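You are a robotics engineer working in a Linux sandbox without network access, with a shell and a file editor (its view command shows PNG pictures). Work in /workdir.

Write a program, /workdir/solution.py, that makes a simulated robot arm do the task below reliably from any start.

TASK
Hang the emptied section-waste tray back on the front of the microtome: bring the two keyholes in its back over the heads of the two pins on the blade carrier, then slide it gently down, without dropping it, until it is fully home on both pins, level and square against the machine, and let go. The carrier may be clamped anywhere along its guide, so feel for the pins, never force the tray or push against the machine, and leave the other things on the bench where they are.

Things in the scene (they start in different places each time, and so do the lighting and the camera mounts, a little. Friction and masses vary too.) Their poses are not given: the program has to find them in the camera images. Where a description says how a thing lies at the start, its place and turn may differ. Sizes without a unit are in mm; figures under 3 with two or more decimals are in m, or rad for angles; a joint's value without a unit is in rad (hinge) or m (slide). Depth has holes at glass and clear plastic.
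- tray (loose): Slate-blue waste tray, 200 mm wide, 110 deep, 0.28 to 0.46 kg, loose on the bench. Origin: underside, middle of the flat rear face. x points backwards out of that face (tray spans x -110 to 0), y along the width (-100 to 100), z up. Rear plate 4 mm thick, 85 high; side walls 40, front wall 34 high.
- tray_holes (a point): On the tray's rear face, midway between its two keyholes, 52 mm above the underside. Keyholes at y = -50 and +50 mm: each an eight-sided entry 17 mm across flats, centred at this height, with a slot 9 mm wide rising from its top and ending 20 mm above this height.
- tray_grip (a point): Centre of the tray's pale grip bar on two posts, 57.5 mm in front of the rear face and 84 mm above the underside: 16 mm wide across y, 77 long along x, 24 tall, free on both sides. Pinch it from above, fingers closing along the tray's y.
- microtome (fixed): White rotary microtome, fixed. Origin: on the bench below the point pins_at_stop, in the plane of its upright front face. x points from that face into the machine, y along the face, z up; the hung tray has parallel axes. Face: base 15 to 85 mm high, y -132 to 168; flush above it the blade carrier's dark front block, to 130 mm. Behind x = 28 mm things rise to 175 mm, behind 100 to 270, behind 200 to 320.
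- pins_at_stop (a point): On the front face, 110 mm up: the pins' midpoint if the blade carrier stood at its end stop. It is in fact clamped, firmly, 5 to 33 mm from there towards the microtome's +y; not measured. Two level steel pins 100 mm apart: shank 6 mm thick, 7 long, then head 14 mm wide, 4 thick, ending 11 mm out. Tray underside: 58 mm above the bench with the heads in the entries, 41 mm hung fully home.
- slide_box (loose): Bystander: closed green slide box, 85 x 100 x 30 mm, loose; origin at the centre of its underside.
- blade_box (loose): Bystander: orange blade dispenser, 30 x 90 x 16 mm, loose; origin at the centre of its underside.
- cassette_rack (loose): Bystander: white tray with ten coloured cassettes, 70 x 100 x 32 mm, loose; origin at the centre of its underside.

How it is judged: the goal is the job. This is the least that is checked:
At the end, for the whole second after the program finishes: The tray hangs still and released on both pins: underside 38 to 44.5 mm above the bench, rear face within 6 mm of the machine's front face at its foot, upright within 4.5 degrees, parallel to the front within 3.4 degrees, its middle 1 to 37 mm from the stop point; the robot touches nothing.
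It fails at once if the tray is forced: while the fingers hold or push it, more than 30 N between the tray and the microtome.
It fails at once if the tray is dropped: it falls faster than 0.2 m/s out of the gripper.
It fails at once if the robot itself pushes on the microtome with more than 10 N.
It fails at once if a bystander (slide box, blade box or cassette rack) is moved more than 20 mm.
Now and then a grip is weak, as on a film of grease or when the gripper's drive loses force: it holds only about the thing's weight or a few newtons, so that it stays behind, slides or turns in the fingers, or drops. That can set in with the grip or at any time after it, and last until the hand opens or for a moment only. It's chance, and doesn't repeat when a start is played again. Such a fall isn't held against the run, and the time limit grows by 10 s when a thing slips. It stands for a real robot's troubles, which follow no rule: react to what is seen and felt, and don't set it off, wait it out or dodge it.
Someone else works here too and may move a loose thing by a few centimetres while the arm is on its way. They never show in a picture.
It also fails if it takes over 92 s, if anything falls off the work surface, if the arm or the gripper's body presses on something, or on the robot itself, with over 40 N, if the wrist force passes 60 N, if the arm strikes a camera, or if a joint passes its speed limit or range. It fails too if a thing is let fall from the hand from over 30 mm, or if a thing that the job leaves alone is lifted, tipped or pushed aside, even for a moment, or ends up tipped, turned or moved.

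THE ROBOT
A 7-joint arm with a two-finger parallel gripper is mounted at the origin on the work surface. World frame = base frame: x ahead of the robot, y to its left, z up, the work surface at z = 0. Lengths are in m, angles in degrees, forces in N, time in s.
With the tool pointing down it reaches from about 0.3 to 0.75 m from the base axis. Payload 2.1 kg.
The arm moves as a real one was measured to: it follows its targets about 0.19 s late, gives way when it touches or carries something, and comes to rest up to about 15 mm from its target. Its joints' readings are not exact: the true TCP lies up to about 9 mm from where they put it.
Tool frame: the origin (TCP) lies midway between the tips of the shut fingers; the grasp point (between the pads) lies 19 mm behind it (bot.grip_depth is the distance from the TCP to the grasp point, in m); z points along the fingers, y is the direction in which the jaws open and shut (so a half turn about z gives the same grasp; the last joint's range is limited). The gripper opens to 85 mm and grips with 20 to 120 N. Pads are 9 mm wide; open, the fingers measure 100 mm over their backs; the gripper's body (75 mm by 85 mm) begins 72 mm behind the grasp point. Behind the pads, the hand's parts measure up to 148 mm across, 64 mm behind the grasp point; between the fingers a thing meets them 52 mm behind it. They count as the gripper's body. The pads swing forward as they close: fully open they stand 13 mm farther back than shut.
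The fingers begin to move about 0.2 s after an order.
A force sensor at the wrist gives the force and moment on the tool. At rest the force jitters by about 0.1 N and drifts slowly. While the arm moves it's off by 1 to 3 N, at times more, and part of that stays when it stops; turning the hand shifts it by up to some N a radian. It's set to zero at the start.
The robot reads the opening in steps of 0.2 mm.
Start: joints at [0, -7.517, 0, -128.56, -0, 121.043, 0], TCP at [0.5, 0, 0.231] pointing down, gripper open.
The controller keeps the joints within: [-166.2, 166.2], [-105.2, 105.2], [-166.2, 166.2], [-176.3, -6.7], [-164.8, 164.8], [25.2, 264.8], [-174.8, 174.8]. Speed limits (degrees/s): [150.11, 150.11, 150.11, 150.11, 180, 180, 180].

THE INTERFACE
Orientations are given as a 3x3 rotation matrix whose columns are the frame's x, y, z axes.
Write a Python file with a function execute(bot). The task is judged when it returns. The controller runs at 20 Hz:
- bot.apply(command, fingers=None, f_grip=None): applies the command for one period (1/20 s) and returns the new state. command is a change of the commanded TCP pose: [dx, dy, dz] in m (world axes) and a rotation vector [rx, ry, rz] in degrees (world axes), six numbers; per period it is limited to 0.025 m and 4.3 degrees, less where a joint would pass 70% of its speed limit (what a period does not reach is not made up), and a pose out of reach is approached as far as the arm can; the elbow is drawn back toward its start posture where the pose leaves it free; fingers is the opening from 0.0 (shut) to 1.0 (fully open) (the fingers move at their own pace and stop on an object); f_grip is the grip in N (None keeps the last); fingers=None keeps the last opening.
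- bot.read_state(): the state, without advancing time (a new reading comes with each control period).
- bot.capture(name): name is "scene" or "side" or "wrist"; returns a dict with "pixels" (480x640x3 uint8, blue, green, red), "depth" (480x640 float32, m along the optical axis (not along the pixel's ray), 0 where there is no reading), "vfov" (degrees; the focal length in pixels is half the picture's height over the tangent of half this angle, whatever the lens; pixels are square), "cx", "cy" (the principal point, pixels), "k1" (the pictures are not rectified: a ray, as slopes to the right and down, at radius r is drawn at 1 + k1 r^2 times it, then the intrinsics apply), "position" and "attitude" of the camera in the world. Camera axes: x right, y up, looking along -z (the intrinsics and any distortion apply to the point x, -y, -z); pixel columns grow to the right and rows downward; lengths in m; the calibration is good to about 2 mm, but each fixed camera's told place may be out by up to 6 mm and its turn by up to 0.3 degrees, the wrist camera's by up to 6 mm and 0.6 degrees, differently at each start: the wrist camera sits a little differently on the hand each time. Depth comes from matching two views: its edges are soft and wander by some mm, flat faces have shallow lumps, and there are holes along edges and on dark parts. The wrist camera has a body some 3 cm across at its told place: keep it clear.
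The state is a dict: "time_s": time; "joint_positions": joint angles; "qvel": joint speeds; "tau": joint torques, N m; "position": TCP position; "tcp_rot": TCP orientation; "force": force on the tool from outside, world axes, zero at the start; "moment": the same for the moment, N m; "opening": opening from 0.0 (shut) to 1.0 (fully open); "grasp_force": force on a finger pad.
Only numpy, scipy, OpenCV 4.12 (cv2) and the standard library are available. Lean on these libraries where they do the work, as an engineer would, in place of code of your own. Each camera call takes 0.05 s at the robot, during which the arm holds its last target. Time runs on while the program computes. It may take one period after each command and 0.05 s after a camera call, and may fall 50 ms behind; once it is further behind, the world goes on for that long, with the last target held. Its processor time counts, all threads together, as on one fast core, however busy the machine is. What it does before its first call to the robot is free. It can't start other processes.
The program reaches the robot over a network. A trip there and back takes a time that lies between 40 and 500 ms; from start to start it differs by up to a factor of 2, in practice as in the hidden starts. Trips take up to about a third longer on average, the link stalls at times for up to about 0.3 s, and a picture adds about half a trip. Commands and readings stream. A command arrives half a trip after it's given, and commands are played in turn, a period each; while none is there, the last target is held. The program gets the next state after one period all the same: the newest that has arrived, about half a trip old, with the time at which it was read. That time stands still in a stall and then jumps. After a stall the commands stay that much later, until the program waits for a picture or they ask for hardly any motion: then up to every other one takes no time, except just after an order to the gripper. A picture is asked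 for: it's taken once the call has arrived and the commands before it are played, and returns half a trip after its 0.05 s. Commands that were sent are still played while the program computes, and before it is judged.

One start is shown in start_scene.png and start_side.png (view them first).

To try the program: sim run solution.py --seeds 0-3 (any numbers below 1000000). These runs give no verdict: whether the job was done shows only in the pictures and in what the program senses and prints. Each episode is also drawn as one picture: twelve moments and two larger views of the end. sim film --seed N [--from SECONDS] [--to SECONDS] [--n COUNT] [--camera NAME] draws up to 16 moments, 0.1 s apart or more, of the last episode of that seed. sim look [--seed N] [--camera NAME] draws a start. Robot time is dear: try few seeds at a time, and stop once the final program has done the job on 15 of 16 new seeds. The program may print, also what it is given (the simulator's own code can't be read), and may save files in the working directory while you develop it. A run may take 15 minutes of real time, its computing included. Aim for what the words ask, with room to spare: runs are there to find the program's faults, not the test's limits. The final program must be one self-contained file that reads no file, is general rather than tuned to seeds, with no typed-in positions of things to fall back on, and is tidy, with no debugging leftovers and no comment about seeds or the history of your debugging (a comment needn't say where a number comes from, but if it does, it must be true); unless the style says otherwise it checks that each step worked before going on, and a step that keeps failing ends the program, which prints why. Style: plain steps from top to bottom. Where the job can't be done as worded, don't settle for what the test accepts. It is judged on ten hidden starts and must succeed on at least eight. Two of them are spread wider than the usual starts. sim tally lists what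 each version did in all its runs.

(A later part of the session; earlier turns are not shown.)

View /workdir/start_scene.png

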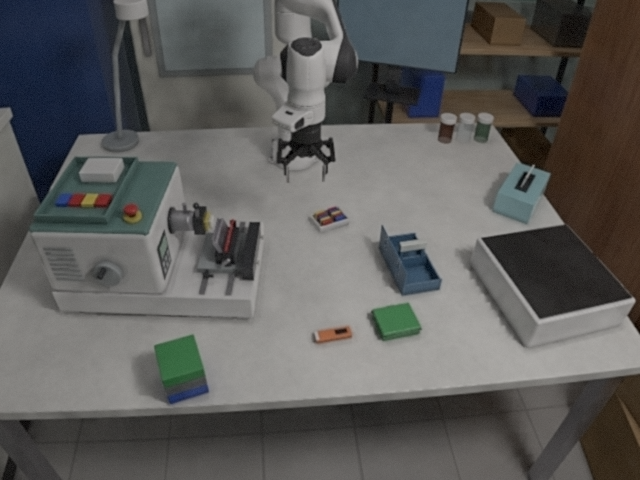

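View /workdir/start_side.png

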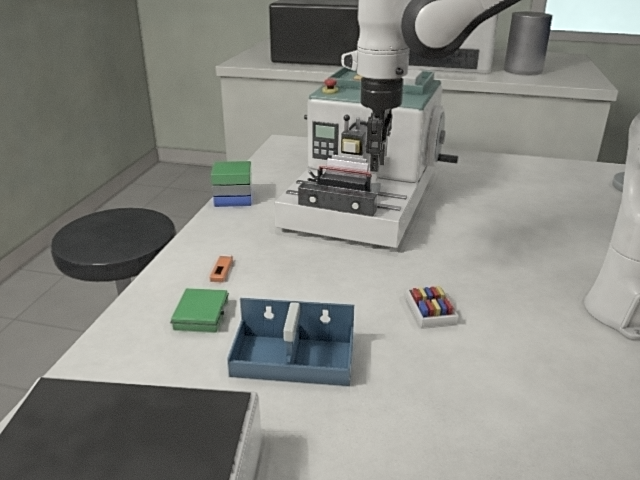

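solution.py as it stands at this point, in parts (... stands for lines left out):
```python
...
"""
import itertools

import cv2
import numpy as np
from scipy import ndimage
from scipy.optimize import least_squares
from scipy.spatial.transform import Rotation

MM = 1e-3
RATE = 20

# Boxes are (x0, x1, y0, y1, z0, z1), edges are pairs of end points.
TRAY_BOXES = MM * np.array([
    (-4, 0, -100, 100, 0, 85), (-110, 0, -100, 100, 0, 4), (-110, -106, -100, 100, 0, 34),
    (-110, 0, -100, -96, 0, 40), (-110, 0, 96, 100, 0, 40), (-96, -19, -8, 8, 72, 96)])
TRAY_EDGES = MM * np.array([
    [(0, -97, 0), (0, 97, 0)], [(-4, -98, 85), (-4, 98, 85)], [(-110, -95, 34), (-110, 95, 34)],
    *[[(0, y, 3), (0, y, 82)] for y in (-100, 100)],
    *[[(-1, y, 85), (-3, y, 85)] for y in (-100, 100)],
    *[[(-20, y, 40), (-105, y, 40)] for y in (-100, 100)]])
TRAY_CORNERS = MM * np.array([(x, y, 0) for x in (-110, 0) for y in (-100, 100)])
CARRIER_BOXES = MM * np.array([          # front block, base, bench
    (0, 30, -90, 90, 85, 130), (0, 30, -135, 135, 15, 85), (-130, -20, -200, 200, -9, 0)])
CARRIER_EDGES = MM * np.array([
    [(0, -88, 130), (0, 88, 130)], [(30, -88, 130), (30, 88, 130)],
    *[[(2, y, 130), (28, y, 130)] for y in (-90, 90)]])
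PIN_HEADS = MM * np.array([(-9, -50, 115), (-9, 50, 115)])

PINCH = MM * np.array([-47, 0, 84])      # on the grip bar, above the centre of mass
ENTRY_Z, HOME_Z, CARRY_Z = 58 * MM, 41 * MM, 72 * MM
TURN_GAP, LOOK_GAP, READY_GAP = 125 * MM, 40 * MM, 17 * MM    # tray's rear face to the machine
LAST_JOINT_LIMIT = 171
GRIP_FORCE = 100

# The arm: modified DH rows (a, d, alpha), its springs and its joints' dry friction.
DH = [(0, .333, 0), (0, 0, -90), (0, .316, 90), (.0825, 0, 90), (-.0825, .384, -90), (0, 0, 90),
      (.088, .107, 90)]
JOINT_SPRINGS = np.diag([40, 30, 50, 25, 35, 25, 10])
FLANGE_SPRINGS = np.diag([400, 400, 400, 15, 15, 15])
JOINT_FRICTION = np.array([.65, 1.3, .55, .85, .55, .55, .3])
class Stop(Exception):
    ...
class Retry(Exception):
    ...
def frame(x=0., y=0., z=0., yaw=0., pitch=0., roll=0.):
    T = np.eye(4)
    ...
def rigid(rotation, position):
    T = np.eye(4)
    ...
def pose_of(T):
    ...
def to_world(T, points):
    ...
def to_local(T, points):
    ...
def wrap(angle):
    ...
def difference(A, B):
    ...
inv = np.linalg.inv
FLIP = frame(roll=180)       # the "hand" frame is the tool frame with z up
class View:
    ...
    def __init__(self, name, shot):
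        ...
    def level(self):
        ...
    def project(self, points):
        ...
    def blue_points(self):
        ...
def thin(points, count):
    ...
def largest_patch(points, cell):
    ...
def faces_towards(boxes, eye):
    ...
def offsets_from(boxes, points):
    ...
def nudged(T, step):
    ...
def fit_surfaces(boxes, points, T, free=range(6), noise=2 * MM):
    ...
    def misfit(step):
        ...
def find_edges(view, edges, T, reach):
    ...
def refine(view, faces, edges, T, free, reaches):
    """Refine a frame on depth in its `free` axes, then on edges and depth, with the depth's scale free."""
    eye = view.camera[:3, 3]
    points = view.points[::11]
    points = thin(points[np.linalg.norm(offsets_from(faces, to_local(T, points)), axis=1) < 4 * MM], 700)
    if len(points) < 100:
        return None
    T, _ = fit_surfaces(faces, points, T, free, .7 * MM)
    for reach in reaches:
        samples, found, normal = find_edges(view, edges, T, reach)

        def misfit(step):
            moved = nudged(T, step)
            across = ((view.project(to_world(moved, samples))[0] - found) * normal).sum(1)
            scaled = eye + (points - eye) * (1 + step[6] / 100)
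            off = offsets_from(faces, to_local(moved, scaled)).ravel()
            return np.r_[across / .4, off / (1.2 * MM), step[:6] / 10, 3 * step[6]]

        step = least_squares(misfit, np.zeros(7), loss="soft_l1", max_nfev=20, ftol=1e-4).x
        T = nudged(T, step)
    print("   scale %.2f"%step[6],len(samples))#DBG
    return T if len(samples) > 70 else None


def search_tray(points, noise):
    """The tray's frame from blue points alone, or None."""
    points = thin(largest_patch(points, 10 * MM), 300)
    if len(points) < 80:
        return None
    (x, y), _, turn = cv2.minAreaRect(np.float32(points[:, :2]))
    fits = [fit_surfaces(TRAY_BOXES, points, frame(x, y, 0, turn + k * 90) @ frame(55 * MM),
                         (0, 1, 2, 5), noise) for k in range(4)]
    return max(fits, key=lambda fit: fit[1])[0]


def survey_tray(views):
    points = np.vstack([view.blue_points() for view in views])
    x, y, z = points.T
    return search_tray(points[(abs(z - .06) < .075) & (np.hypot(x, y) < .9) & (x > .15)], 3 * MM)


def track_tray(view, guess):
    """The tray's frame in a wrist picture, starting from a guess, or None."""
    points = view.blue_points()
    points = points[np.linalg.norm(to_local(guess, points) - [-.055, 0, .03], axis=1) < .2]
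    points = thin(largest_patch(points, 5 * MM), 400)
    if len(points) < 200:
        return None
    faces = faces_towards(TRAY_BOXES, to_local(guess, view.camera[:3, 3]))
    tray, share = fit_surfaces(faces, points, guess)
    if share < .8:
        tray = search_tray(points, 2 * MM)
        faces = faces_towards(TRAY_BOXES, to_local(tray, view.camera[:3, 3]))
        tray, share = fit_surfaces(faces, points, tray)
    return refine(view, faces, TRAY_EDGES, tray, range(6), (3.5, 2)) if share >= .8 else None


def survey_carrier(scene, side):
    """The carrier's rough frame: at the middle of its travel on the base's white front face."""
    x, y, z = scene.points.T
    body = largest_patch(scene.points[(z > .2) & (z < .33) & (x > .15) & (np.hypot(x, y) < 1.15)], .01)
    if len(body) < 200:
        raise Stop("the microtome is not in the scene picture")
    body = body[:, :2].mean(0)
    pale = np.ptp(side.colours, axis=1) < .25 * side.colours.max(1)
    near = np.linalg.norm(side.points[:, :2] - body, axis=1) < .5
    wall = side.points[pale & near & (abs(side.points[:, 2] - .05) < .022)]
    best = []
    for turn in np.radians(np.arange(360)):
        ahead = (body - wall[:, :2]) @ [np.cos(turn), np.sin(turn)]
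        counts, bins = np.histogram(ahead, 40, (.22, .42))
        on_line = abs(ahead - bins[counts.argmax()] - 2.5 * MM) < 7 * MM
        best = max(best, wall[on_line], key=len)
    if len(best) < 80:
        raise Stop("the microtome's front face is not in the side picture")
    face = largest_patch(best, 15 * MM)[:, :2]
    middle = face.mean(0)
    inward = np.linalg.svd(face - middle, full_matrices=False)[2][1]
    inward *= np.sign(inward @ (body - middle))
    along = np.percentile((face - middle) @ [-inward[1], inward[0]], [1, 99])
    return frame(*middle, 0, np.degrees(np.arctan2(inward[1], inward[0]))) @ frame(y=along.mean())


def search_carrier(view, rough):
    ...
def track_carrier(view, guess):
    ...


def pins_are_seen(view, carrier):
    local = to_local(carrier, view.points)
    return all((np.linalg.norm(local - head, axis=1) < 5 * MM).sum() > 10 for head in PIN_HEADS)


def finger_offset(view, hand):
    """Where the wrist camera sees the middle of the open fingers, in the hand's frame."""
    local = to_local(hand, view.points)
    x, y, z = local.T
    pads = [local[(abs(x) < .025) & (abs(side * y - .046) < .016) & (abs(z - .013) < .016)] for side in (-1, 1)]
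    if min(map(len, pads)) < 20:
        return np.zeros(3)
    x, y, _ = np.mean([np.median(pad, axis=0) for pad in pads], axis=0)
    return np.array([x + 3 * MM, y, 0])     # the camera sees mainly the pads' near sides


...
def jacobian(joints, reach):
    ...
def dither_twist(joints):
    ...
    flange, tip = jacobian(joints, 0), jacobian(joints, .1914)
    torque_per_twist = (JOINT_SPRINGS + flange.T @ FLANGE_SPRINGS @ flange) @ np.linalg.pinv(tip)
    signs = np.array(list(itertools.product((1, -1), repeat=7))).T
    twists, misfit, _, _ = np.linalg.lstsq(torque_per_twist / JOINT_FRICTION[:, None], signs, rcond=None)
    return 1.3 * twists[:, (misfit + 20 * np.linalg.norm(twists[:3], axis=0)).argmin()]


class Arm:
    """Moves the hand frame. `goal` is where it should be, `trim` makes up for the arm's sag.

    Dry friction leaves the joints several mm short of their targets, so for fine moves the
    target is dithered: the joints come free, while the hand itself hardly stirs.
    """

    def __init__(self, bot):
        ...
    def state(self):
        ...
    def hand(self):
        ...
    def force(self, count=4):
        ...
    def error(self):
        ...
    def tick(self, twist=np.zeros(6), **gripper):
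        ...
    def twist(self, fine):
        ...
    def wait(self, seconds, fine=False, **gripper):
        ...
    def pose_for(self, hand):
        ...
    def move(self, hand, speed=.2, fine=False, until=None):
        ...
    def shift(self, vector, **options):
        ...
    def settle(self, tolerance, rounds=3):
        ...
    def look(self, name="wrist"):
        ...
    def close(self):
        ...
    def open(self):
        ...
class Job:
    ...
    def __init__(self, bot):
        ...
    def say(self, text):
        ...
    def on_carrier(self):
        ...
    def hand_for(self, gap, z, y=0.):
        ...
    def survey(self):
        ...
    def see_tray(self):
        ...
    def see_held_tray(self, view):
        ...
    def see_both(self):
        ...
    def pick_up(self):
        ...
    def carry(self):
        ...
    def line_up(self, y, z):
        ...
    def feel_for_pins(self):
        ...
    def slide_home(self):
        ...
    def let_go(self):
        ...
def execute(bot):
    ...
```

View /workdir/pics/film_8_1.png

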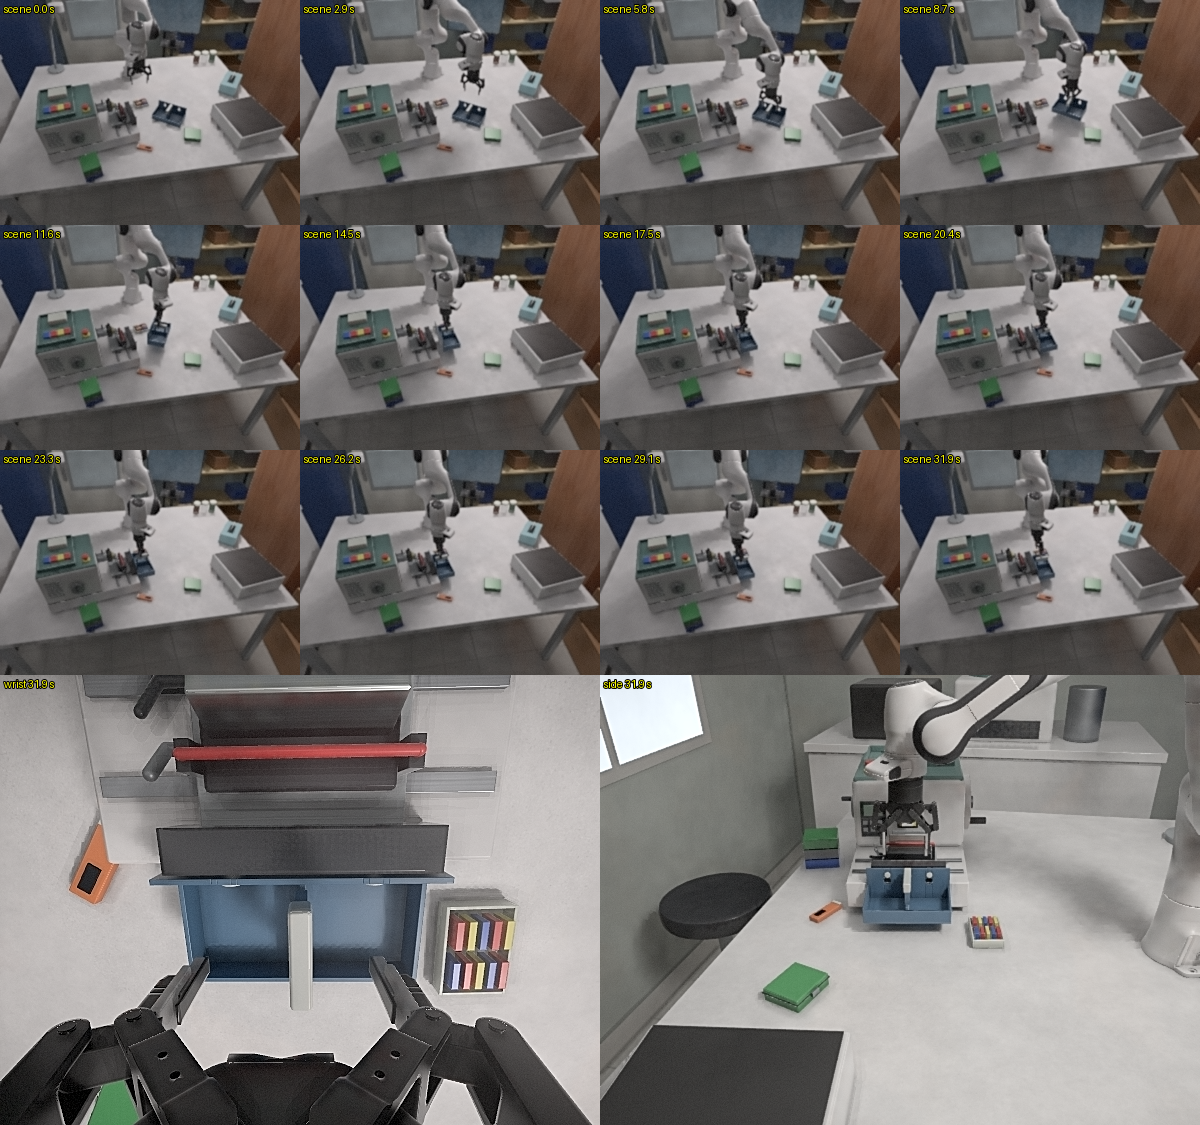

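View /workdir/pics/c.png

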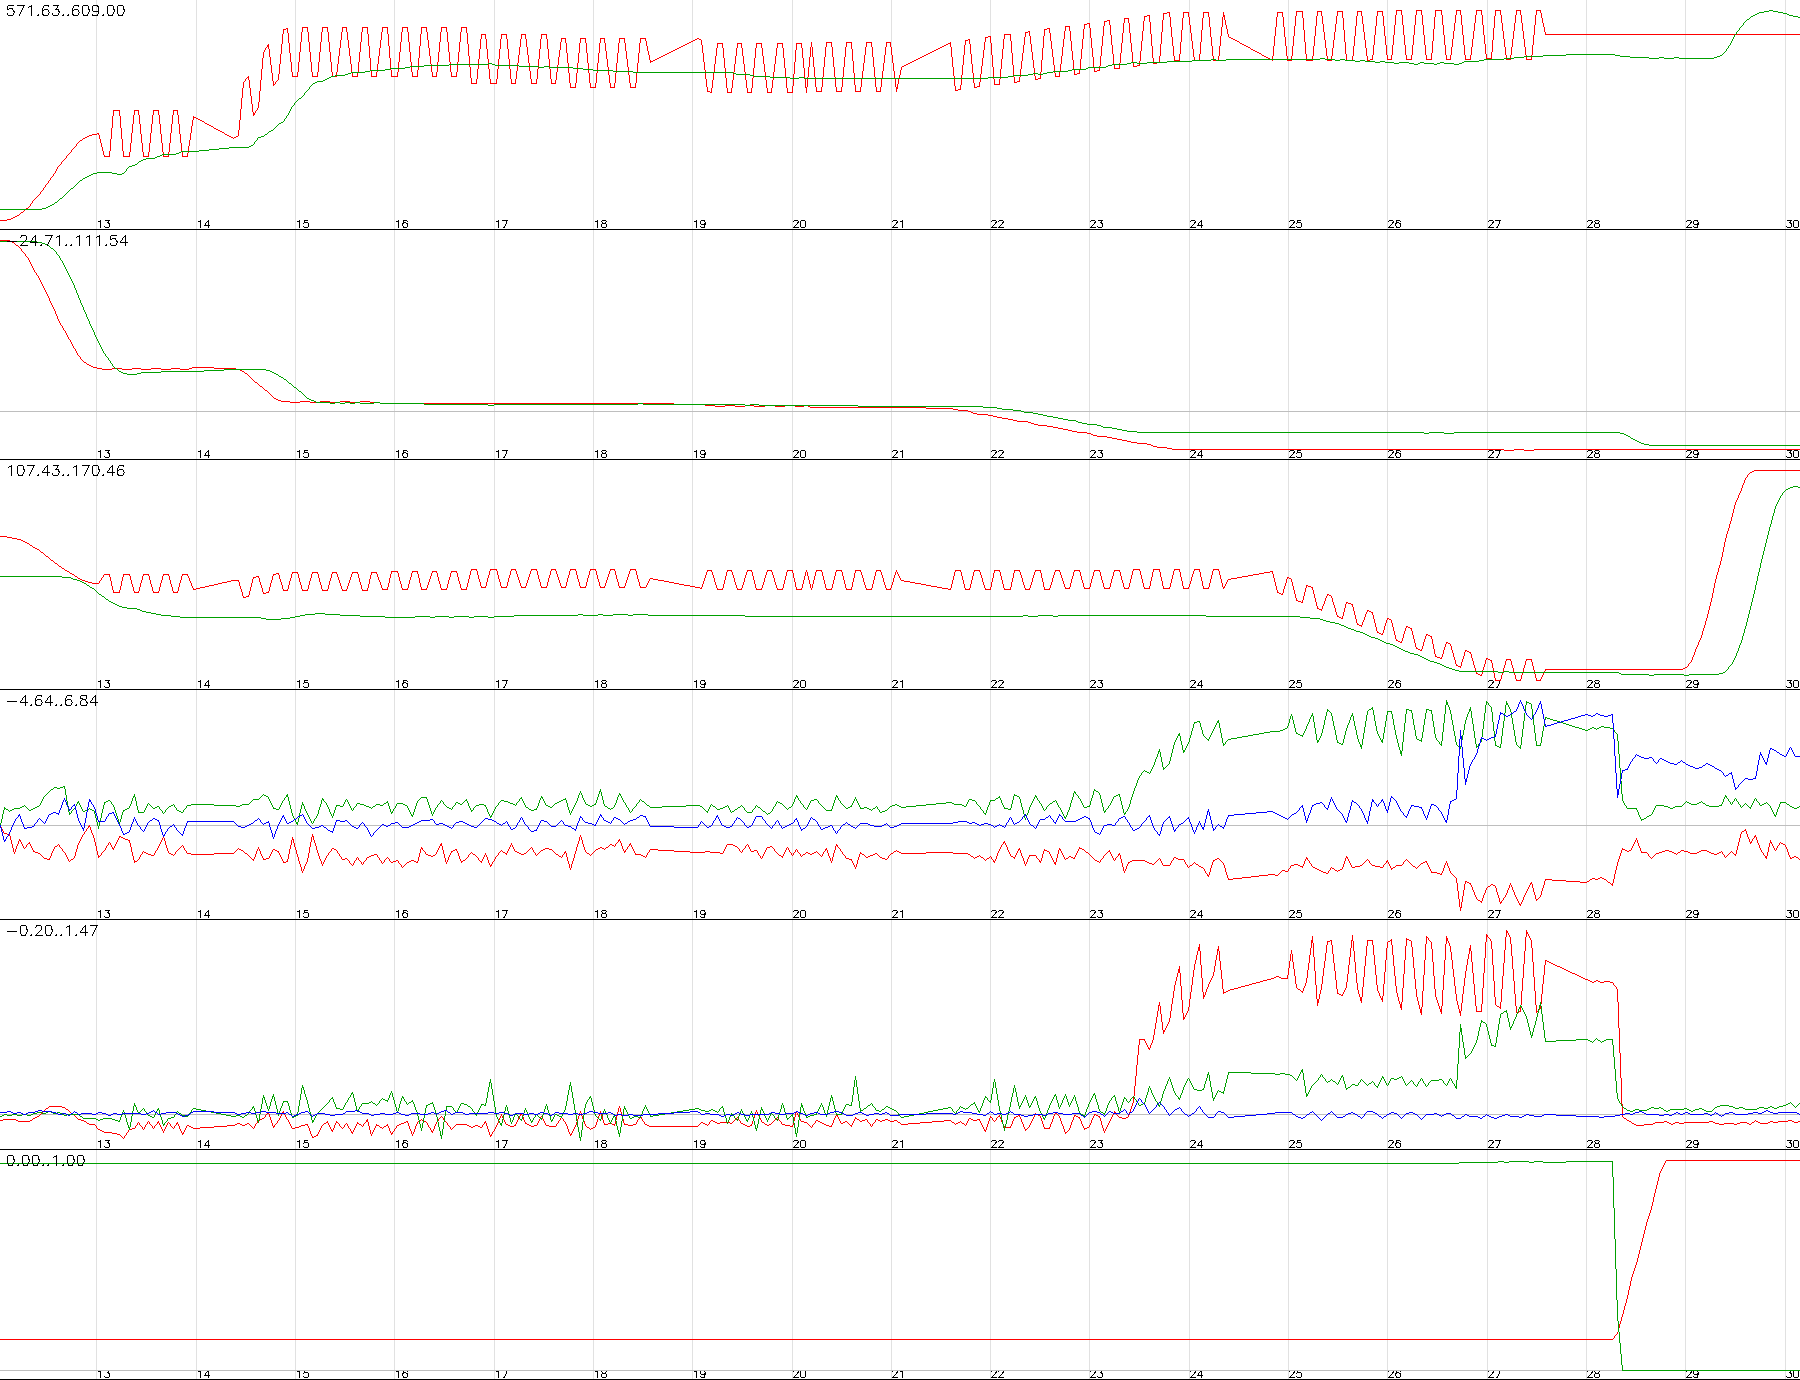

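```bash
cd /workdir; python3 - <<'E'
s=open('solution.py').read()
s=s[:s.index("class Arm:")]
s=s.replace("""PINCH = MM""","""KEYHOLES = MM * np.array([(0, -50, 52), (0, 50, 52)])

PINCH = MM""").replace("""115)])

KEYHOLES""","""115)])
KEYHOLES""")
s=s.replace("LAST_JOINT_LIMIT = 171\nGRIP_FORCE = 100\n","""HUNG_PITCH = -2          # the play on the pins lets the hung tray lean forward by about this much
TRAY_SAG = 7 * MM        # the arm sinks by about this much under the tray
LAST_JOINT_LIMIT = 171
GRIP_FORCE = 100
ATTEMPTS = 5
""")
s=s.replace("""    fits = [fit_surfaces(TRAY_BOXES, points, frame(x, y, 0, turn + k * 90)""","""    z = np.percentile(points[:, 2], 3) - 4 * MM
    fits = [fit_surfaces(TRAY_BOXES, points, frame(x, y, z, turn + k * 90)""")
old=s[s.index("def track_tray"):s.index("def survey_carrier")]
s=s.replace(old,'''def track_tray(view, guess):
    """The tray's frame in a wrist picture, near the guess or elsewhere in its surroundings, or None."""
    points = view.blue_points()
    points = points[np.linalg.norm(to_local(guess, points) - [-.055, 0, .03], axis=1) < .25]
    points = thin(largest_patch(points, 5 * MM), 400)
    if len(points) < 200:
        return None

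    def guesses():
        yield guess
        yield search_tray(points, 2 * MM)
        for pitch in (25, -25):
            yield guess @ frame(*PINCH, pitch=pitch) @ frame(*-PINCH)

    for tray in guesses():
        for noise in (4 * MM, 2 * MM):
            faces = faces_towards(TRAY_BOXES, to_local(tray, view.camera[:3, 3]))
            tray, share = fit_surfaces(faces, points, tray, noise=noise)
        if share > .8:
            return refine(view, faces, TRAY_EDGES, tray, range(6), (3.5, 2))
    return None


''')
s=s.replace('''def finger_offset(view, hand):''','''def obstacles(views, tray):
    """Ground plan of the low things that the fixed cameras see, without the tray."""
    found = []
    for view in views:
        x, y, z = view.points.T
        coloured = np.ptp(view.colours, axis=1) > .4 * view.colours.max(1)
        points = view.points[((z > .014) | coloured & (z > .004)) & (z < .05) & (np.hypot(x, y) < 1)]
        found.append(points[np.linalg.norm(offsets_from(TRAY_BOXES, to_local(tray, points)), axis=1) > .02])
    cells, counts = np.unique(np.round(np.vstack(found)[:, :2] / .01), axis=0, return_counts=True)
    return cells[counts > 2] * .01


def free_place(things, tray, carrier):
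    """The nearest frame on the bench where the tray, turned as it is, stands clear of everything."""
    x, y, _, yaw, _, _ = pose_of(tray)
    shifts = np.array(list(itertools.product(np.arange(-.3, .301, .015), repeat=2)))
    spots = np.c_[shifts + [x, y], np.zeros(len(shifts))]
    footprint = to_world(frame(yaw=yaw), MM * np.array(
        list(itertools.product(np.linspace(-110, 0, 6), np.linspace(-100, 100, 11), [0]))))
    covered = spots[:, None] + footprint
    room = KDTree(things).query(covered[..., :2], distance_upper_bound=.04)[0].min(1)
    reach = np.linalg.norm(covered.mean(1), axis=1)
    allowed = (reach > .38) & (reach < .72) & (to_local(carrier, covered)[..., 0].max(1) < -.03)
    score = 20 * np.minimum(room, .03) - np.linalg.norm(shifts, axis=1)
    return frame(*spots[np.where(allowed, score, -np.inf).argmax()], yaw)


def finger_offset(view, hand):''')
s=s.replace("from scipy.spatial.transform","from scipy.spatial import KDTree\nfrom scipy.spatial.transform")
s+='''def hand_of(state):
    return rigid(state["tcp_rot"], state["position"]) @ FLIP


def bearing(pose):
    """The last joint's angle is about this bearing from the base minus the hand's yaw."""
    return np.degrees(np.arctan2(pose[1], pose[0]))


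class Arm:
    """Moves the hand frame. `goal` is the pose it should have, `trim` makes up for the arm's sag.

    Dry friction leaves the joints several mm short of their targets, so for fine moves the
    target is dithered: the joints come free, while the hand itself hardly stirs.
    """

    def __init__(self, bot):
        self.bot = bot
        self.history = [bot.read_state()]
        self.sent = hand_of(self.state)
        self.goal, self.trim = pose_of(self.sent), np.zeros(6)
        self.holding = False

    @property
    def state(self):
        return self.history[-1]

    def force(self, count=4):
        return np.mean([state["force"] for state in self.history[-count:]], axis=0)

    def error(self):
        errors = np.array([self.goal - pose_of(hand_of(state)) for state in self.history[-4:]])
        errors[:, 3] = wrap(errors[:, 3])
        return errors.mean(0)

    def tick(self, twist=np.zeros(6), **gripper):
        target = frame(z=TRAY_SAG * self.holding) @ frame(*(self.goal + self.trim))
        twist = twist * (1 if len(self.history) % 4 < 2 else -1)
        target = rigid(cv2.Rodrigues(twist[3:])[0] @ target[:3, :3], target[:3, 3] + twist[:3])
        turn = Rotation.from_matrix(target[:3, :3] @ self.sent[:3, :3].T).as_rotvec(degrees=True)
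        self.history.append(self.bot.apply(np.r_[target[:3, 3] - self.sent[:3, 3], turn], **gripper))
        self.sent = target
        if self.holding and self.state["opening"] < .06:
            self.holding = False
            raise Retry("the tray slipped out of the fingers")

    def twist(self, fine):
        return dither_twist(self.state["joint_positions"]) if fine else np.zeros(6)

    def wait(self, seconds, fine=False, **gripper):
        twist = self.twist(fine)
        for _ in range(round(seconds * RATE)):
            self.tick(twist, **gripper)

    def pose_for(self, hand):
        """The pose nearest to a hand frame that the last joint's range allows."""
        pose = pose_of(hand)
        joint, now = wrap(bearing(pose) - pose[3]), bearing(self.goal) - self.goal[3]
        if abs(joint) > 178 and abs(now) > 150:
            joint = np.copysign(joint, now)
        pose[3] = bearing(pose) - np.clip(joint, -LAST_JOINT_LIMIT, LAST_JOINT_LIMIT)
        return pose

    def travel(self, pose, speed, fine=False, until=None):
        """Move in a straight line. Returns True if `until` ended the move early."""
        start, way = self.goal, pose - self.goal
        seconds = max(np.linalg.norm(way[:3]) / speed, abs(way[3:]).max() / 52, .25)
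        share = np.linspace(0, 1, int(seconds * RATE) + 1)[1:]
        twist, force = self.twist(fine), self.force()
        for part in share if until else (1 - np.cos(np.pi * share)) / 2:
            self.goal = start + part * way
            self.goal[3] = np.clip(self.goal[3], *bearing(self.goal) + LAST_JOINT_LIMIT * np.array([-1, 1]))
            self.tick(twist)
            if until and until():
                return True
            if np.linalg.norm(self.force(2) - force) > 15 + .08 * abs(way[3]):
                self.goal[:3] -= self.error()[:3]
                raise Retry("the hand met something on its way")
        return False

    def move(self, hand, speed, **options):
        return self.travel(self.pose_for(hand), speed, **options)

    def shift(self, vector, speed, **options):
        return self.travel(self.goal + np.r_[vector, 0, 0, 0], speed, **options)

    def settle(self, tolerance, rounds):
        """Trim the target until the hand rests on its goal."""
        for _ in range(rounds):
            self.wait(1.1, fine=True)
            error = self.error()
            self.trim += np.clip(error, [-.015] * 3 + [-2] * 3, [.015] * 3 + [2] * 3)
            if np.linalg.norm(error[:3]) < tolerance and abs(error[3:]).max() < 500 * tolerance:
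                break

    def look(self, name="wrist"):
        self.tick()
        return View(name, self.bot.capture(name))

    def close(self):
        self.wait(1.3, fingers=0., f_grip=GRIP_FORCE)
        self.holding = .08 < self.state["opening"] < .25
        return self.holding

    def open(self):
        self.holding = False
        self.wait(1., fingers=1.)
        if self.state["opening"] < .9:
            self.wait(1.)
        if self.state["opening"] < .6:
            raise Stop("the fingers do not open")


# ---------------------------------------------------------------- the job

class Job:
    """What is known of the scene, and the steps of the job."""

    def __init__(self, bot):
        """Survey the bench."""
        arm = self.arm = Arm(bot)
        views = self.fixed_views()
        self.carrier = survey_carrier(*views)
        self.pins_seen = False
        self.tray = survey_tray(views)
        if self.tray is None:
            raise Stop("the tray is not in the fixed cameras' pictures")
        self.things = obstacles(views, self.tray)
        view, hand = arm.look(), hand_of(arm.state)
        self.mount = inv(view.camera) @ hand       # the hand in the wrist camera's frame
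        fingers = finger_offset(view, hand) + [0, 0, bot.grip_depth]
        self.pinch = frame(*PINCH, 180) @ frame(*-fingers)      # the hand in the tray's frame, as planned
        self.grip = inv(self.pinch)                # the tray in the hand's frame, as last seen
        self.say(f"tray {pose_of(self.tray).round(3)} carrier {pose_of(self.carrier).round(3)} {fingers}")#DBG

    def say(self, text):
        print(f"{self.arm.state['time_s']:5.1f} s  {text}")

    # What is seen

    def fixed_views(self):
        return self.arm.look("scene").level(), self.arm.look("side").level()

    def see_loose_tray(self):
        view = self.arm.look()
        tray = track_tray(view, self.tray)
        if tray is None:
            raise Retry("the wrist camera does not find the tray")
        self.tray = tray
        self.say(f"tray {pose_of(self.tray).round(4)} q7 {self.arm.state['joint_positions'][6]:.1f}")#DBG
        return view

    def see_held_tray(self):
        view = self.arm.look()
        hand = view.camera @ self.mount
        tray = track_tray(view, hand @ self.grip)
        if tray is None:
            raise Retry("the tray is not seen in the hand")
        self.tray, self.grip = tray, inv(hand) @ tray
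        self.say(f"grip {(pose_of(self.pinch@self.grip)*[1e3,1e3,1e3,1,1,1]).round(2)} f {self.arm.state['grasp_force']:.0f} q7 {self.arm.state['joint_positions'][6]:.1f}")#DBG
        return view

    def see_carrier(self, view, afresh=False):
        carrier = search_carrier(view, self.carrier) if afresh else self.carrier
        carrier = None if carrier is None else track_carrier(view, carrier)
        if carrier is None or afresh and not pins_are_seen(view, carrier):
            raise Retry("the blade carrier and its pins are not seen")
        self.carrier, self.pins_seen = carrier, True
        self.say(f"rel {(self.placement()*[1e3,1e3,1e3,1,1,1]).round(2)} err {(self.arm.error()*[1e3,1e3,1e3,1,1,1]).round(2)} F {self.arm.force()@carrier[:3,:3]}")#DBG

    def check_grip(self):
        distance, angle = difference(self.pinch @ self.grip @ frame(*PINCH), frame(*PINCH))
        if distance > 10 * MM or angle > 4:
            raise Retry(f"the tray has slipped in the fingers by {distance / MM:.0f} mm and {angle:.0f} degrees")

    def placement(self):
        """The tray's pose in the carrier's frame."""
        return pose_of(inv(self.carrier) @ self.tray)

    def keyholes(self):
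        """The entries' centres in the carrier's frame, from where the pins meet the face."""
        return to_world(inv(self.carrier) @ self.tray, KEYHOLES) - KEYHOLES - [0, 0, ENTRY_Z]

    def caught_on_a_pin(self):
        return self.pins_seen and (abs(self.keyholes() - [0, 0, -8 * MM]) < MM * np.array([10, 8, 14])).all(1).any()

    def heads_are_through(self):
        return self.caught_on_a_pin() and self.keyholes()[:, 0].min() > -3 * MM

    def is_home(self):
        gap, y, z, yaw, pitch, roll = self.placement()
        return (self.pins_seen and abs(gap) < 4 * MM and abs(y) < 3 * MM and abs(z - HOME_Z) < 2 * MM
                and abs(yaw) < 2.5 and abs(pitch) < 4 and abs(roll) < 1.5)

    def hand_for(self, gap, z, y=0., pitch=0.):
        """The hand's frame that puts the held tray square in front of the pins."""
        return self.carrier @ frame(-gap, y, z, pitch=pitch) @ inv(self.grip)

    # The steps

    def grasp(self):
        """Come down on the grip bar, looking again at each height in case the tray was moved."""
        arm = self.arm

        def above(height):
            return self.tray @ frame(z=height) @ self.pinch

        def over_bar(height):
            miss = arm.pose_for(above(height)) - arm.goal
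            return np.linalg.norm(miss[:3]) < 5 * MM and abs(miss[3:]).max() < 3

        arm.move(frame(z=.12) @ above(0), .25)
        arm.wait(.4)
        self.see_loose_tray()
        for _ in range(5):
            if self.tray[2, 2] < np.cos(np.radians(35)):
                raise Stop("the tray has tipped over")
            arm.move(above(.045), .15)
            arm.settle(3 * MM, 1)
            self.see_loose_tray()
            if not over_bar(.045):
                continue
            rest = arm.force()
            blocked = arm.move(above(0), .05, fine=True, until=lambda: arm.force(2)[2] - rest[2] > 6)
            if not blocked:
                arm.settle(2.5 * MM, 2)
                self.see_loose_tray()
                if over_bar(0):
                    break
            arm.shift([0, 0, .05], .1)
        else:
            raise Retry("the hand does not get over the grip bar")
        self.grip = inv(self.pinch)
        if not arm.close():
            raise Retry("the fingers did not close on the grip bar")

    def stand_off(self, gap):
        """Draw the tray straight away from the machine until all of it is this far off."""
        tray = inv(self.carrier) @ frame(*self.arm.goal) @ self.grip
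        short = gap + to_world(tray, TRAY_OUTLINE)[:, 0].max()
        if short > 0:
            self.arm.shift(-short * self.carrier[:3, 0], .04, fine=True)

    def level_tray(self, height):
        """Bring the tray level and to a height without moving its grip bar sideways."""
        tray = frame(*self.arm.goal) @ self.grip
        x, y, _ = to_world(tray, PINCH)
        level = frame(x, y, height + PINCH[2], pose_of(tray)[3]) @ frame(*-PINCH)
        self.arm.move(level @ inv(self.grip), .08)

    def unhook(self):
        """Lift the entries to the pin heads and draw the tray off them."""
        gap = max(-self.keyholes()[:, 0].mean(), 0)
        self.arm.move(self.hand_for(gap, ENTRY_Z), .02, fine=True)
        self.arm.wait(.6, fine=True)
        self.arm.move(self.hand_for(LOOK_GAP, ENTRY_Z), .02, fine=True)

    def lift(self):
        if self.caught_on_a_pin():
            self.unhook()
        else:
            self.arm.shift([0, 0, 6 * MM], .05)
            self.stand_off(25 * MM)
            if self.tray[2, 2] < np.cos(np.radians(4)):
                self.arm.shift([0, 0, .04], .08)
            self.level_tray(CARRY_Z)
        self.arm.wait(.3)
        self.see_held_tray()
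        self.check_grip()

    def carry(self):
        """Bring the tray in front of the carrier, turning it where there is room, and find the pins."""
        arm = self.arm
        if abs(arm.pose_for(self.hand_for(LOOK_GAP, CARRY_Z))[3] - arm.goal[3]) > 5:
            self.stand_off(LOOK_GAP)
            arm.shift(self.hand_for(TURN_GAP, CARRY_Z)[:3, 3] - arm.goal[:3], .15)
            self.see_held_tray()
            self.check_grip()
            arm.move(self.hand_for(TURN_GAP, CARRY_Z), .1)
            self.see_held_tray()
            self.check_grip()
        arm.move(self.hand_for(LOOK_GAP, ENTRY_Z + 5 * MM), .1)
        arm.settle(3 * MM, 1)
        view = self.see_held_tray()
        self.check_grip()
        self.see_carrier(view, afresh=True)

    def line_up(self, y, z):
        """Hold the entries just in front of the pin heads, offset by y and z."""
        for tolerance in (1, 1, 1.5, 2, 3):
            self.arm.move(self.hand_for(READY_GAP, ENTRY_Z + z, y), .04, fine=True)
            self.arm.settle(.6 * MM, 3)
            self.see_carrier(self.see_held_tray())
            self.check_grip()
            miss = self.placement() - [-READY_GAP, y, ENTRY_Z + z, 0, 0, 0]
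            if (abs(miss) < tolerance * np.array([2 * MM, .5 * MM, .5 * MM, .5, .8, .4])).all():
                return
        raise Retry("the tray does not stay in line with the pins")

    def press_on(self, way):
        """Advance until the machine is felt, and look how far the tray got."""
        arm, inward = self.arm, self.carrier[:3, 0]
        rest = arm.force()
        arm.shift(inward * (way + 12 * MM), .012, fine=True, until=lambda: (rest - arm.force()) @ inward > 2)
        arm.wait(.5, fine=True)
        self.see_carrier(self.see_held_tray())

    def feel_for_pins(self):
        """Offer the tray to the pins; if the heads stop it short of the face, probe around."""
        for y, z in MM * np.array([(0, 0), (0, 0), (0, 1.2), (0, -1.2), (1.2, 0), (-1.2, 0)]):
            self.line_up(y, z)
            self.press_on(READY_GAP)
            if not self.heads_are_through() and self.keyholes()[:, 0].min() > -9 * MM:
                self.press_on(0)
            if self.heads_are_through():
                return
            self.say("the pin heads did not pass the keyholes")
        raise Stop("the pins do not enter the keyholes")

    def slide_home(self):
        """Lower the tray along the face until the pins are felt to carry it."""
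        arm, up = self.arm, self.carrier[:3, 2]
        rest, start = arm.force(), arm.state["position"]
        way = self.placement()[2] - HOME_Z

        def carried():
            arrived = (start - arm.state["position"]) @ up > way - 2 * MM
            return (arm.force() - rest) @ up > (3.5 if arrived else 8)

        arm.shift(-up * (way + 18 * MM), .012, fine=True, until=carried)
        arm.wait(.4, fine=True)
        self.see_carrier(self.see_held_tray())
        if not (self.heads_are_through() and self.keyholes()[:, 2].max() < HOME_Z - ENTRY_Z + 2.5 * MM):
            raise Retry("the tray did not slide fully home")

    def let_go(self):
        """Ease the tray into the lean it hangs with, so that it does not rock when the fingers open."""
        arm = self.arm
        gap, y, z = self.placement()[:3]
        arm.holding = False
        arm.move(self.hand_for(-2 * MM, z, y, HUNG_PITCH), .02, fine=True)
        arm.wait(.8, fine=True)
        self.see_carrier(self.see_held_tray())#DBG
        arm.open()

    def put_down(self):
        """Stand the tray on the nearest free part of the bench."""
        arm = self.arm
        self.stand_off(25 * MM)
        tray = frame(*arm.goal) @ self.grip
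        if to_world(tray, TRAY_OUTLINE)[:, 2].min() > 12 * MM:
            things = np.vstack([self.things, obstacles(self.fixed_views(), tray)])
            place = free_place(things, tray, self.carrier)
            self.say(f"place {pose_of(place)} from {pose_of(tray)}")#DBG
            self.level_tray(ENTRY_Z)
            arm.move(frame(z=ENTRY_Z) @ place @ inv(self.grip), .12)
            arm.wait(.4)
        rest = arm.force()
        arm.shift([0, 0, -.09], .035, until=lambda: arm.force(2)[2] - rest[2] > 4)
        self.tray = hand_of(arm.state) @ self.grip

    def recover(self):
        """After a failed step: leave the tray on the pins or on the bench, with the hand open."""
        arm = self.arm
        try:
            if arm.holding:
                arm.wait(.2)
                try:
                    self.see_held_tray()
                except Retry as why:
                    self.say(why)
            if arm.holding and not self.is_home():
                if self.caught_on_a_pin():
                    self.unhook()
                self.put_down()
        except Retry as why:
            self.say(why)
            if arm.holding:
                raise Stop("the tray cannot be put down") from why
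        arm.open()

    def look_back(self):
        """Rise clear of the tray and find it again. Returns True if it hangs home."""
        arm = self.arm
        arm.travel(np.r_[arm.goal[:2], max(arm.goal[2], .19), arm.goal[3:]], .1)
        arm.wait(.4)
        view = arm.look()
        tray = track_tray(view, self.tray)
        if tray is None:
            tray = survey_tray(self.fixed_views())
        if tray is None:
            raise Stop("the tray is nowhere to be seen")
        self.tray = tray
        if self.caught_on_a_pin():
            self.see_carrier(view)
        return self.is_home()


def execute(bot):
    try:
        job = Job(bot)
        for _ in range(ATTEMPTS):
            try:
                job.grasp()
                job.lift()
                job.carry()
                job.feel_for_pins()
                job.slide_home()
                job.let_go()
            except Retry as why:
                job.say(why)
                job.recover()
            if job.look_back():
                gap, y, z, yaw, pitch, roll = job.placement()
                job.say(f"the tray hangs on both pins: underside {z / MM:.1f} mm up, foot {-gap / MM:.1f} mm "
                        f"from the face, leaning {-pitch:.1f}, turned {yaw:.1f}, rolled {roll:.1f} degrees")
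                return
        raise Stop(f"the tray is not hung after {ATTEMPTS} attempts")
    except (Stop, Retry) as why:
        print(f"stopped: {why}")
'''
s=s.replace("TRAY_CORNERS = MM * np.array([(x, y, 0) for x in (-110, 0) for y in (-100, 100)])","TRAY_OUTLINE = MM * np.array([(x, y, z) for x, z in ((-110, 0), (0, 0), (0, 85)) for y in (-100, 100)])")
s=s.replace('''    print("   scale %.2f"%step[6],len(samples))#DBG\n''','''    print("      [%.2f %d]"%(step[6],len(samples)),end="")#DBG\n''')
open('solution.py','w').write(s)
E
cat solution.py rec.py > run.py; sim run run.py --seeds 2-5
```

```text
seed 2: ran (34.46 s, 1.81 s of it while the program computed)
  peaks (forces smoothed over 0.04 s; joint_speed as a share of its limit): {'wrist_N': 6.11, 'joint_speed': 0.63}; upsets: ['tray was moved 19 mm at 1.8 s']
  printed:
      0.7 s  tray [  0.492   0.206   0.003 145.288   0.      0.   ] carrier [  0.657  -0.126   0.    -98.499   0.      0.   ] [0.004 0.002 0.019]
          [0.04 299]  2.0 s  tray [  0.518   0.201   0.001 146.709   0.514  -0.562] q7 53.0
          [0.11 305]  4.0 s  tray [  0.517   0.2     0.    146.784   0.562  -0.594] q7 52.3
          [0.10 302]  6.3 s  tray [  0.517   0.199  -0.    146.786   0.641  -0.523] q7 51.7
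          [0.18 272]  9.3 s  grip [ 0.52 -0.06 -0.65 -0.09 -0.01 -0.13] f 99 q7 51.6
          [0.16 276] 10.8 s  grip [ 0.57 -0.13 -0.67 -0.09 -0.04 -0.16] f 99 q7 38.1
          [0.11 275] 13.4 s  grip [ 0.11 -0.61 -3.78 -0.21  0.2  -0.32] f 102 q7 -69.7
          [0.14 273] 15.7 s  grip [ 0.16 -0.72 -3.75 -0.26  0.13 -0.29] f 102 q7 -83.7
          [0.07 96] 15.7 s  rel [-47.55  -4.24  60.37   0.01   0.44  -1.25] err [-0.56 -0.55  1.76  0.13  0.01 -0.85] F [-2.271 -1.063 -3.336]
          [0.11 258] 20.2 s  grip [ 0.21 -0.77 -3.7  -0.28  0.1  -0.33] f 102 q7 -87.0
          [0.15 127] 20.2 s  rel [-17.39   0.62  58.11  -0.02   0.14  -0.02] err [-0.01 -0.21  0.   -0.03  0.07 -0.  ] F [-1.966 -0.836 -3.569]
          [0.16 259] 21.9 s  grip [ 0.24 -0.73 -3.69 -0.26  0.08 -0.35] f 102 q7 -86.9
          [0.21 132] 21.9 s  rel [-16.97   0.34  58.04  -0.01   0.08  -0.  ] err [-0.28 -0.02  0.07  0.01 -0.    0.01] F [-1.802 -0.824 -3.512]
          [0.11 167] 25.1 s  grip [-0.22 -0.76 -3.89 -0.26  0.36 -0.3 ] f 101 q7 -89.0
          [0.10 117] 25.1 s  rel [-0.65  0.68 57.88 -0.01  0.48  0.12] err [-1.62 -9.03 -0.1   0.02  0.13  0.05] F [-5.351 -0.845 -3.462]
          [0.14 151] 28.3 s  grip [ 0.63 -1.01 -3.42 -0.35 -0.17 -0.48] f 102 q7 -89.1
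          [0.10 145] 28.3 s  rel [-0.08  0.08 40.94 -0.03  0.04  0.03] err [-0.88 -9.53 -9.77 -0.03  0.36  0.17] F [-5.39  -1.813  1.59 ]
          [0.14 158] 30.1 s  grip [ 0.56 -1.03 -3.48 -0.34 -0.13 -0.47] f 102 q7 -87.2
          [0.03 143] 30.1 s  rel [-0.36  0.88 40.99  0.08 -1.65  0.28] err [-0.74 -2.23 -0.52 -0.14  0.47  0.26] F [-2.076 -1.075  0.057]
          [0.16 201]      [0.08 145] 32.8 s  rel [-0.19  0.65 40.93 -0.11 -2.36 -0.04] err [-4.74 -0.29 -0.84  0.31  0.27  1.3 ] F [-1.873 -1.129  0.221]
     32.8 s  the tray hangs on both pins: underside 40.9 mm up, foot 0.2 mm from the face, leaning 2.4, turned -0.1, rolled -0.0 degrees
    data/r_215908335.pkl
seed 3: ran (34.54 s, 1.5 s of it while the program computed)
  peaks (forces smoothed over 0.04 s; joint_speed as a share of its limit): {'wrist_N': 7.3, 'joint_speed': 0.64}; upsets: ['tray was moved 25 mm at 1.8 s']
  printed:
      0.7 s  tray [  0.527   0.319   0.007 117.304   0.      0.   ] carrier [  0.593  -0.2     0.    -87.609   0.      0.   ] [-0.     0.001  0.019]
          [0.03 220]  2.6 s  tray [  0.522   0.333   0.003 118.505   0.561  -0.326] q7 90.0
          [-0.02 285]  4.5 s  tray [  0.521   0.334   0.003 118.501   0.497  -0.299] q7 92.1
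          [-0.05 297]  6.8 s  tray [  0.521   0.334   0.004 118.537   0.535  -0.253] q7 91.9
          [0.00 272]  9.7 s  grip [ 1.32  0.53 -0.88  0.24 -0.25  0.04] f 98 q7 91.5
          [0.02 272] 12.1 s  grip [ 1.34  0.55 -0.83  0.22 -0.3   0.09] f 98 q7 59.9
          [-0.08 268] 15.3 s  grip [ 1.36  0.4  -0.63  0.26 -0.32  0.16] f 98 q7 -89.7
          [-0.03 270] 17.6 s  grip [ 1.35  0.44 -0.66  0.24 -0.33  0.15] f 98 q7 -102.4
          [-0.09 76] 17.6 s  rel [-53.31   1.23  57.03  -0.38   0.3   -1.93] err [ 3.13 -1.99  1.45  0.06  0.07 -1.08] F [-0.028 -2.331 -4.554]
          [-0.03 257] 22.2 s  grip [ 1.37  0.39 -0.65  0.25 -0.35  0.11] f 98 q7 -107.0
          [0.05 140] 22.2 s  rel [-17.55   0.47  58.37   0.01   0.4   -0.01] err [ 0.29 -0.2  -0.14 -0.04  0.11  0.03] F [ 0.02  -2.082 -4.569]
          [-0.04 162] 25.2 s  grip [ 1.06  0.39 -0.84  0.21 -0.15  0.15] f 98 q7 -108.8
          [-0.09 145] 25.2 s  rel [-1.02  0.99 57.21 -0.01  0.81 -0.18] err [ 0.83 -8.7   0.15 -0.01  0.37 -0.15] F [-3.716 -1.968 -4.151]
          [-0.08 143] 28.4 s  grip [ 2.13  0.21 -0.09  0.16 -0.9   0.05] f 99 q7 -109.0
          [-0.05 146] 28.4 s  rel [-0.17  1.55 40.96  0.02  0.1   0.06] err [  0.75  -9.1  -10.13  -0.09   0.48   0.1 ] F [-3.973 -3.566  1.61 ]
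          [-0.06 149] 30.3 s  grip [ 1.71 -0.02 -0.39  0.08 -0.56 -0.09] f 99 q7 -106.9
          [-0.13 131] 30.3 s  rel [-0.24  1.67 40.95  0.01 -1.33  0.16] err [ 0.08 -1.57 -0.83 -0.12  0.51  0.27] F [-0.62  -2.753  0.159]
          [-0.06 188]      [-0.15 134] 32.9 s  rel [ 0.    1.38 40.82 -0.01 -2.34  0.07] err [-5.24  0.82 -1.89  0.06 -0.13  1.47] F [-0.069 -2.071  0.304]
     32.9 s  the tray hangs on both pins: underside 40.8 mm up, foot -0.0 mm from the face, leaning 2.3, turned -0.0, rolled 0.1 degrees
    data/r_215892119.pkl
seed 4: ran (33.59 s, 2.2 s of it while the program computed)
  peaks (forces smoothed over 0.04 s; joint_speed as a share of its limit): {'wrist_N': 6.3, 'joint_speed': 0.34}
  printed:
      0.7 s  tray [   0.522    0.293    0.005 -118.062    0.       0.   ] carrier [  0.546  -0.155   0.    -99.543   0.      0.   ] [-0.002  0.001  0.019]
          [-0.07 235]  2.6 s  tray [   0.531    0.291   -0.004 -116.834    0.622    0.677] q7 -26.8
          [-0.09 280]  4.6 s  tray [   0.53     0.29    -0.004 -116.788    0.514    0.713] q7 -29.5
          [-0.08 298]  7.0 s  tray [   0.53     0.29    -0.004 -116.756    0.496    0.777] q7 -30.6
          [-0.02 270] 10.1 s  grip [-0.52 -0.14 -0.68 -0.01  0.25 -0.04] f 98 q7 -30.7
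          [-0.04 269] 12.6 s  grip [-0.53 -0.16 -0.57 -0.03  0.21 -0.  ] f 98 q7 -60.6
          [-0.03 269] 13.2 s  grip [-0.55 -0.15 -0.58  0.01  0.18  0.02] f 98 q7 -66.3
          [-0.09 267] 15.5 s  grip [-0.52 -0.17 -0.47  0.    0.19  0.01] f 98 q7 -87.7
          [-0.04 116] 15.5 s  rel [-45.22 -12.42  64.46  -1.2    0.16  -1.52] err [ 1.2  -1.22  2.51  0.07 -0.21 -0.79] F [ 0.695  4.114 -4.342]
          [-0.07 255] 18.9 s  grip [-0.53 -0.17 -0.48 -0.    0.19 -0.02] f 98 q7 -91.4
          [-0.01 148] 18.9 s  rel [-17.99   1.21  57.76   0.12   0.19  -0.05] err [-0.12 -0.33  0.05 -0.16  0.14  0.01] F [ 0.563  4.523 -4.515]
          [-0.08 256] 21.8 s  grip [-0.55 -0.15 -0.47  0.    0.2  -0.01] f 98 q7 -90.7
          [0.05 148] 21.8 s  rel [-17.18   0.2   58.15   0.02   0.13  -0.02] err [-0.12  0.11  0.03  0.03 -0.05 -0.  ] F [ 0.39   4.312 -4.363]
          [-0.08 157] 24.7 s  grip [-0.7  -0.17 -0.54 -0.02  0.28  0.01] f 98 q7 -92.7
          [-0.16 139] 24.7 s  rel [-0.3   0.45 57.31  0.01  0.28 -0.  ] err [-0.96 -7.39  0.19  0.03  0.19 -0.02] F [-2.76   4.541 -4.692]
          [-0.09 148] 27.6 s  grip [-0.33 -0.54 -0.32 -0.11  0.06 -0.2 ] f 99 q7 -92.8
          [-0.06 148] 27.6 s  rel [-0.04  0.39 41.03 -0.03  0.1   0.05] err [-0.53 -7.7  -7.61 -0.07  0.31  0.13] F [-2.486  3.857  0.014]
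          [-0.06 151] 29.2 s  grip [-0.15 -0.65 -0.24 -0.14 -0.07 -0.23] f 98 q7 -90.3
          [-0.21 139] 29.2 s  rel [ 0.12  1.63 40.99  0.03 -1.83  0.3 ] err [-1.21 -1.67 -0.7  -0.07  0.51  0.33] F [-0.629  4.375 -0.19 ]
          [-0.05 197]      [-0.33 137] 31.9 s  rel [ 0.5   1.49 40.25  0.02 -2.47  0.08] err [-5.34  1.3  -1.38  0.37  0.09  1.45] F [ 0.496  4.388 -0.02 ]
     31.9 s  the tray hangs on both pins: underside 40.2 mm up, foot -0.5 mm from the face, leaning 2.5, turned 0.0, rolled 0.1 degrees
    data/r_215888058.pkl
seed 5: ran (57.42 s, 2.7 s of it while the program computed)
  peaks (forces smoothed over 0.04 s; joint_speed as a share of its limit): {'wrist_N': 11.32, 'joint_speed': 0.56}
  printed:
      0.6 s  tray [ 0.566  0.321  0.007 34.495  0.     0.   ] carrier [  0.484  -0.083   0.    -94.714   0.      0.   ] [-0.005  0.003  0.019]
          [-0.05 226]  4.0 s  tray [ 0.578  0.316 -0.001 34.587 -0.529 -0.403] q7 170.8
          [0.02 277]  6.1 s  tray [ 0.577  0.315 -0.001 34.655 -0.541 -0.449] q7 171.7
          [0.02 292]  8.4 s  tray [ 0.577  0.315 -0.001 34.71  -0.537 -0.495] q7 170.9
          [0.07 257] 11.4 s  grip [ 0.81 -1.61 -1.09 -2.04 -0.01  0.04] f 98 q7 170.9
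          [0.11 253] 13.1 s  grip [ 0.81 -1.62 -1.08 -2.04 -0.01  0.07] f 98 q7 155.1
          [0.06 255] 17.8 s  grip [ 0.95 -1.72 -0.98 -2.01 -0.05 -0.01] f 98 q7 -73.4
          [0.05 252] 20.1 s  grip [ 0.87 -1.77 -0.95 -2.03 -0.02  0.01] f 98 q7 -85.7
          [-0.11 40] 20.1 s  the blade carrier and its pins are not seen
          [0.05 255] 20.8 s  grip [ 0.89 -1.77 -0.98 -2.03 -0.04  0.01] f 98 q7 -85.6
     21.4 s  place [  0.532  -0.013   0.    -94.736   0.      0.   ] from [  0.487  -0.043   0.063 -94.736   0.013   0.022]
          [-0.04 234]      [-0.03 242] 28.8 s  tray [  0.535  -0.016  -0.001 -93.852  -0.19    0.564] q7 -83.1
          [0.01 255] 30.7 s  tray [  0.534  -0.016  -0.001 -93.774  -0.177   0.558] q7 -82.1
          [0.01 295] 33.0 s  tray [  0.534  -0.016  -0.001 -93.771  -0.212   0.511] q7 -82.0
          [-0.02 263] 36.0 s  grip [ 0.09 -0.34 -0.92 -0.05 -0.05 -0.09] f 98 q7 -82.0
          [0.04 258] 37.9 s  grip [ 0.09 -0.27 -0.99 -0.05 -0.07 -0.1 ] f 98 q7 -84.2
          [0.03 78] 37.9 s  rel [-50.44   3.57  65.07  -0.38  -0.05  -1.15] err [ 0.03  0.24 -0.16  0.03 -0.26 -0.67] F [ 3.578 -1.86  -3.356]
          [0.05 247] 42.4 s  grip [ 0.03 -0.25 -1.04 -0.04 -0.04 -0.08] f 98 q7 -88.5
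          [0.09 138] 42.4 s  rel [-17.32   0.79  57.99   0.02   0.23   0.01] err [-0.09 -0.14  0.03 -0.06  0.07 -0.  ] F [ 3.627 -1.758 -3.496]
          [0.03 249] 45.3 s  grip [-0.03 -0.25 -1.02 -0.03 -0.01 -0.07] f 98 q7 -88.2
          [0.13 137] 45.3 s  rel [-17.24  -0.06  57.98  -0.01   0.09   0.02] err [ 0.06 -0.06 -0.01  0.01  0.02 -0.  ] F [ 3.57  -1.766 -3.195]
          [0.05 158] 48.2 s  grip [-0.46 -0.29 -1.3  -0.08  0.26 -0.13] f 98 q7 -90.4
          [-0.11 141] 48.2 s  rel [-0.15  0.49 57.5   0.01  0.21  0.05] err [-0.71 -7.93 -0.03 -0.05  0.04  0.02] F [-0.079 -1.534 -3.38 ]
          [0.06 142] 51.1 s  grip [-0.   -0.6  -1.01 -0.12 -0.08 -0.27] f 99 q7 -90.7
          [0.02 148] 51.1 s  rel [-0.09  0.93 40.92  0.01  0.06  0.09] err [-0.66 -8.14 -8.39 -0.07  0.22  0.25] F [ 0.299 -2.322  1.865]
          [0.07 145] 52.8 s  grip [ 0.51 -0.73 -0.83 -0.23 -0.32 -0.28] f 99 q7 -87.3
          [-0.02 128] 52.8 s  rel [ 0.05  1.75 41.03 -0.06 -2.2   0.23] err [-0.8  -2.38 -0.42 -0.09  0.18  0.28] F [ 2.332 -2.298  1.465]
          [0.09 193]      [-0.06 133] 55.5 s  rel [-0.21  1.43 40.64 -0.05 -2.26 -0.05] err [-5.04  2.77  6.91  0.57 -0.49  1.2 ] F [ 3.351 -1.69   0.076]
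     55.5 s  the tray hangs on both pins: underside 40.6 mm up, foot 0.2 mm from the face, leaning 2.3, turned -0.1, rolled -0.0 degrees
    data/r_215935076.pkl
seed 2 drawn, picture: /workdir/pics/film_12_2.png
seed 3 drawn, picture: /workdir/pics/film_12_3.png
seed 4 drawn, picture: /workdir/pics/film_12_4.png
seed 5 drawn, picture: /workdir/pics/film_12_5.png
4 run
```

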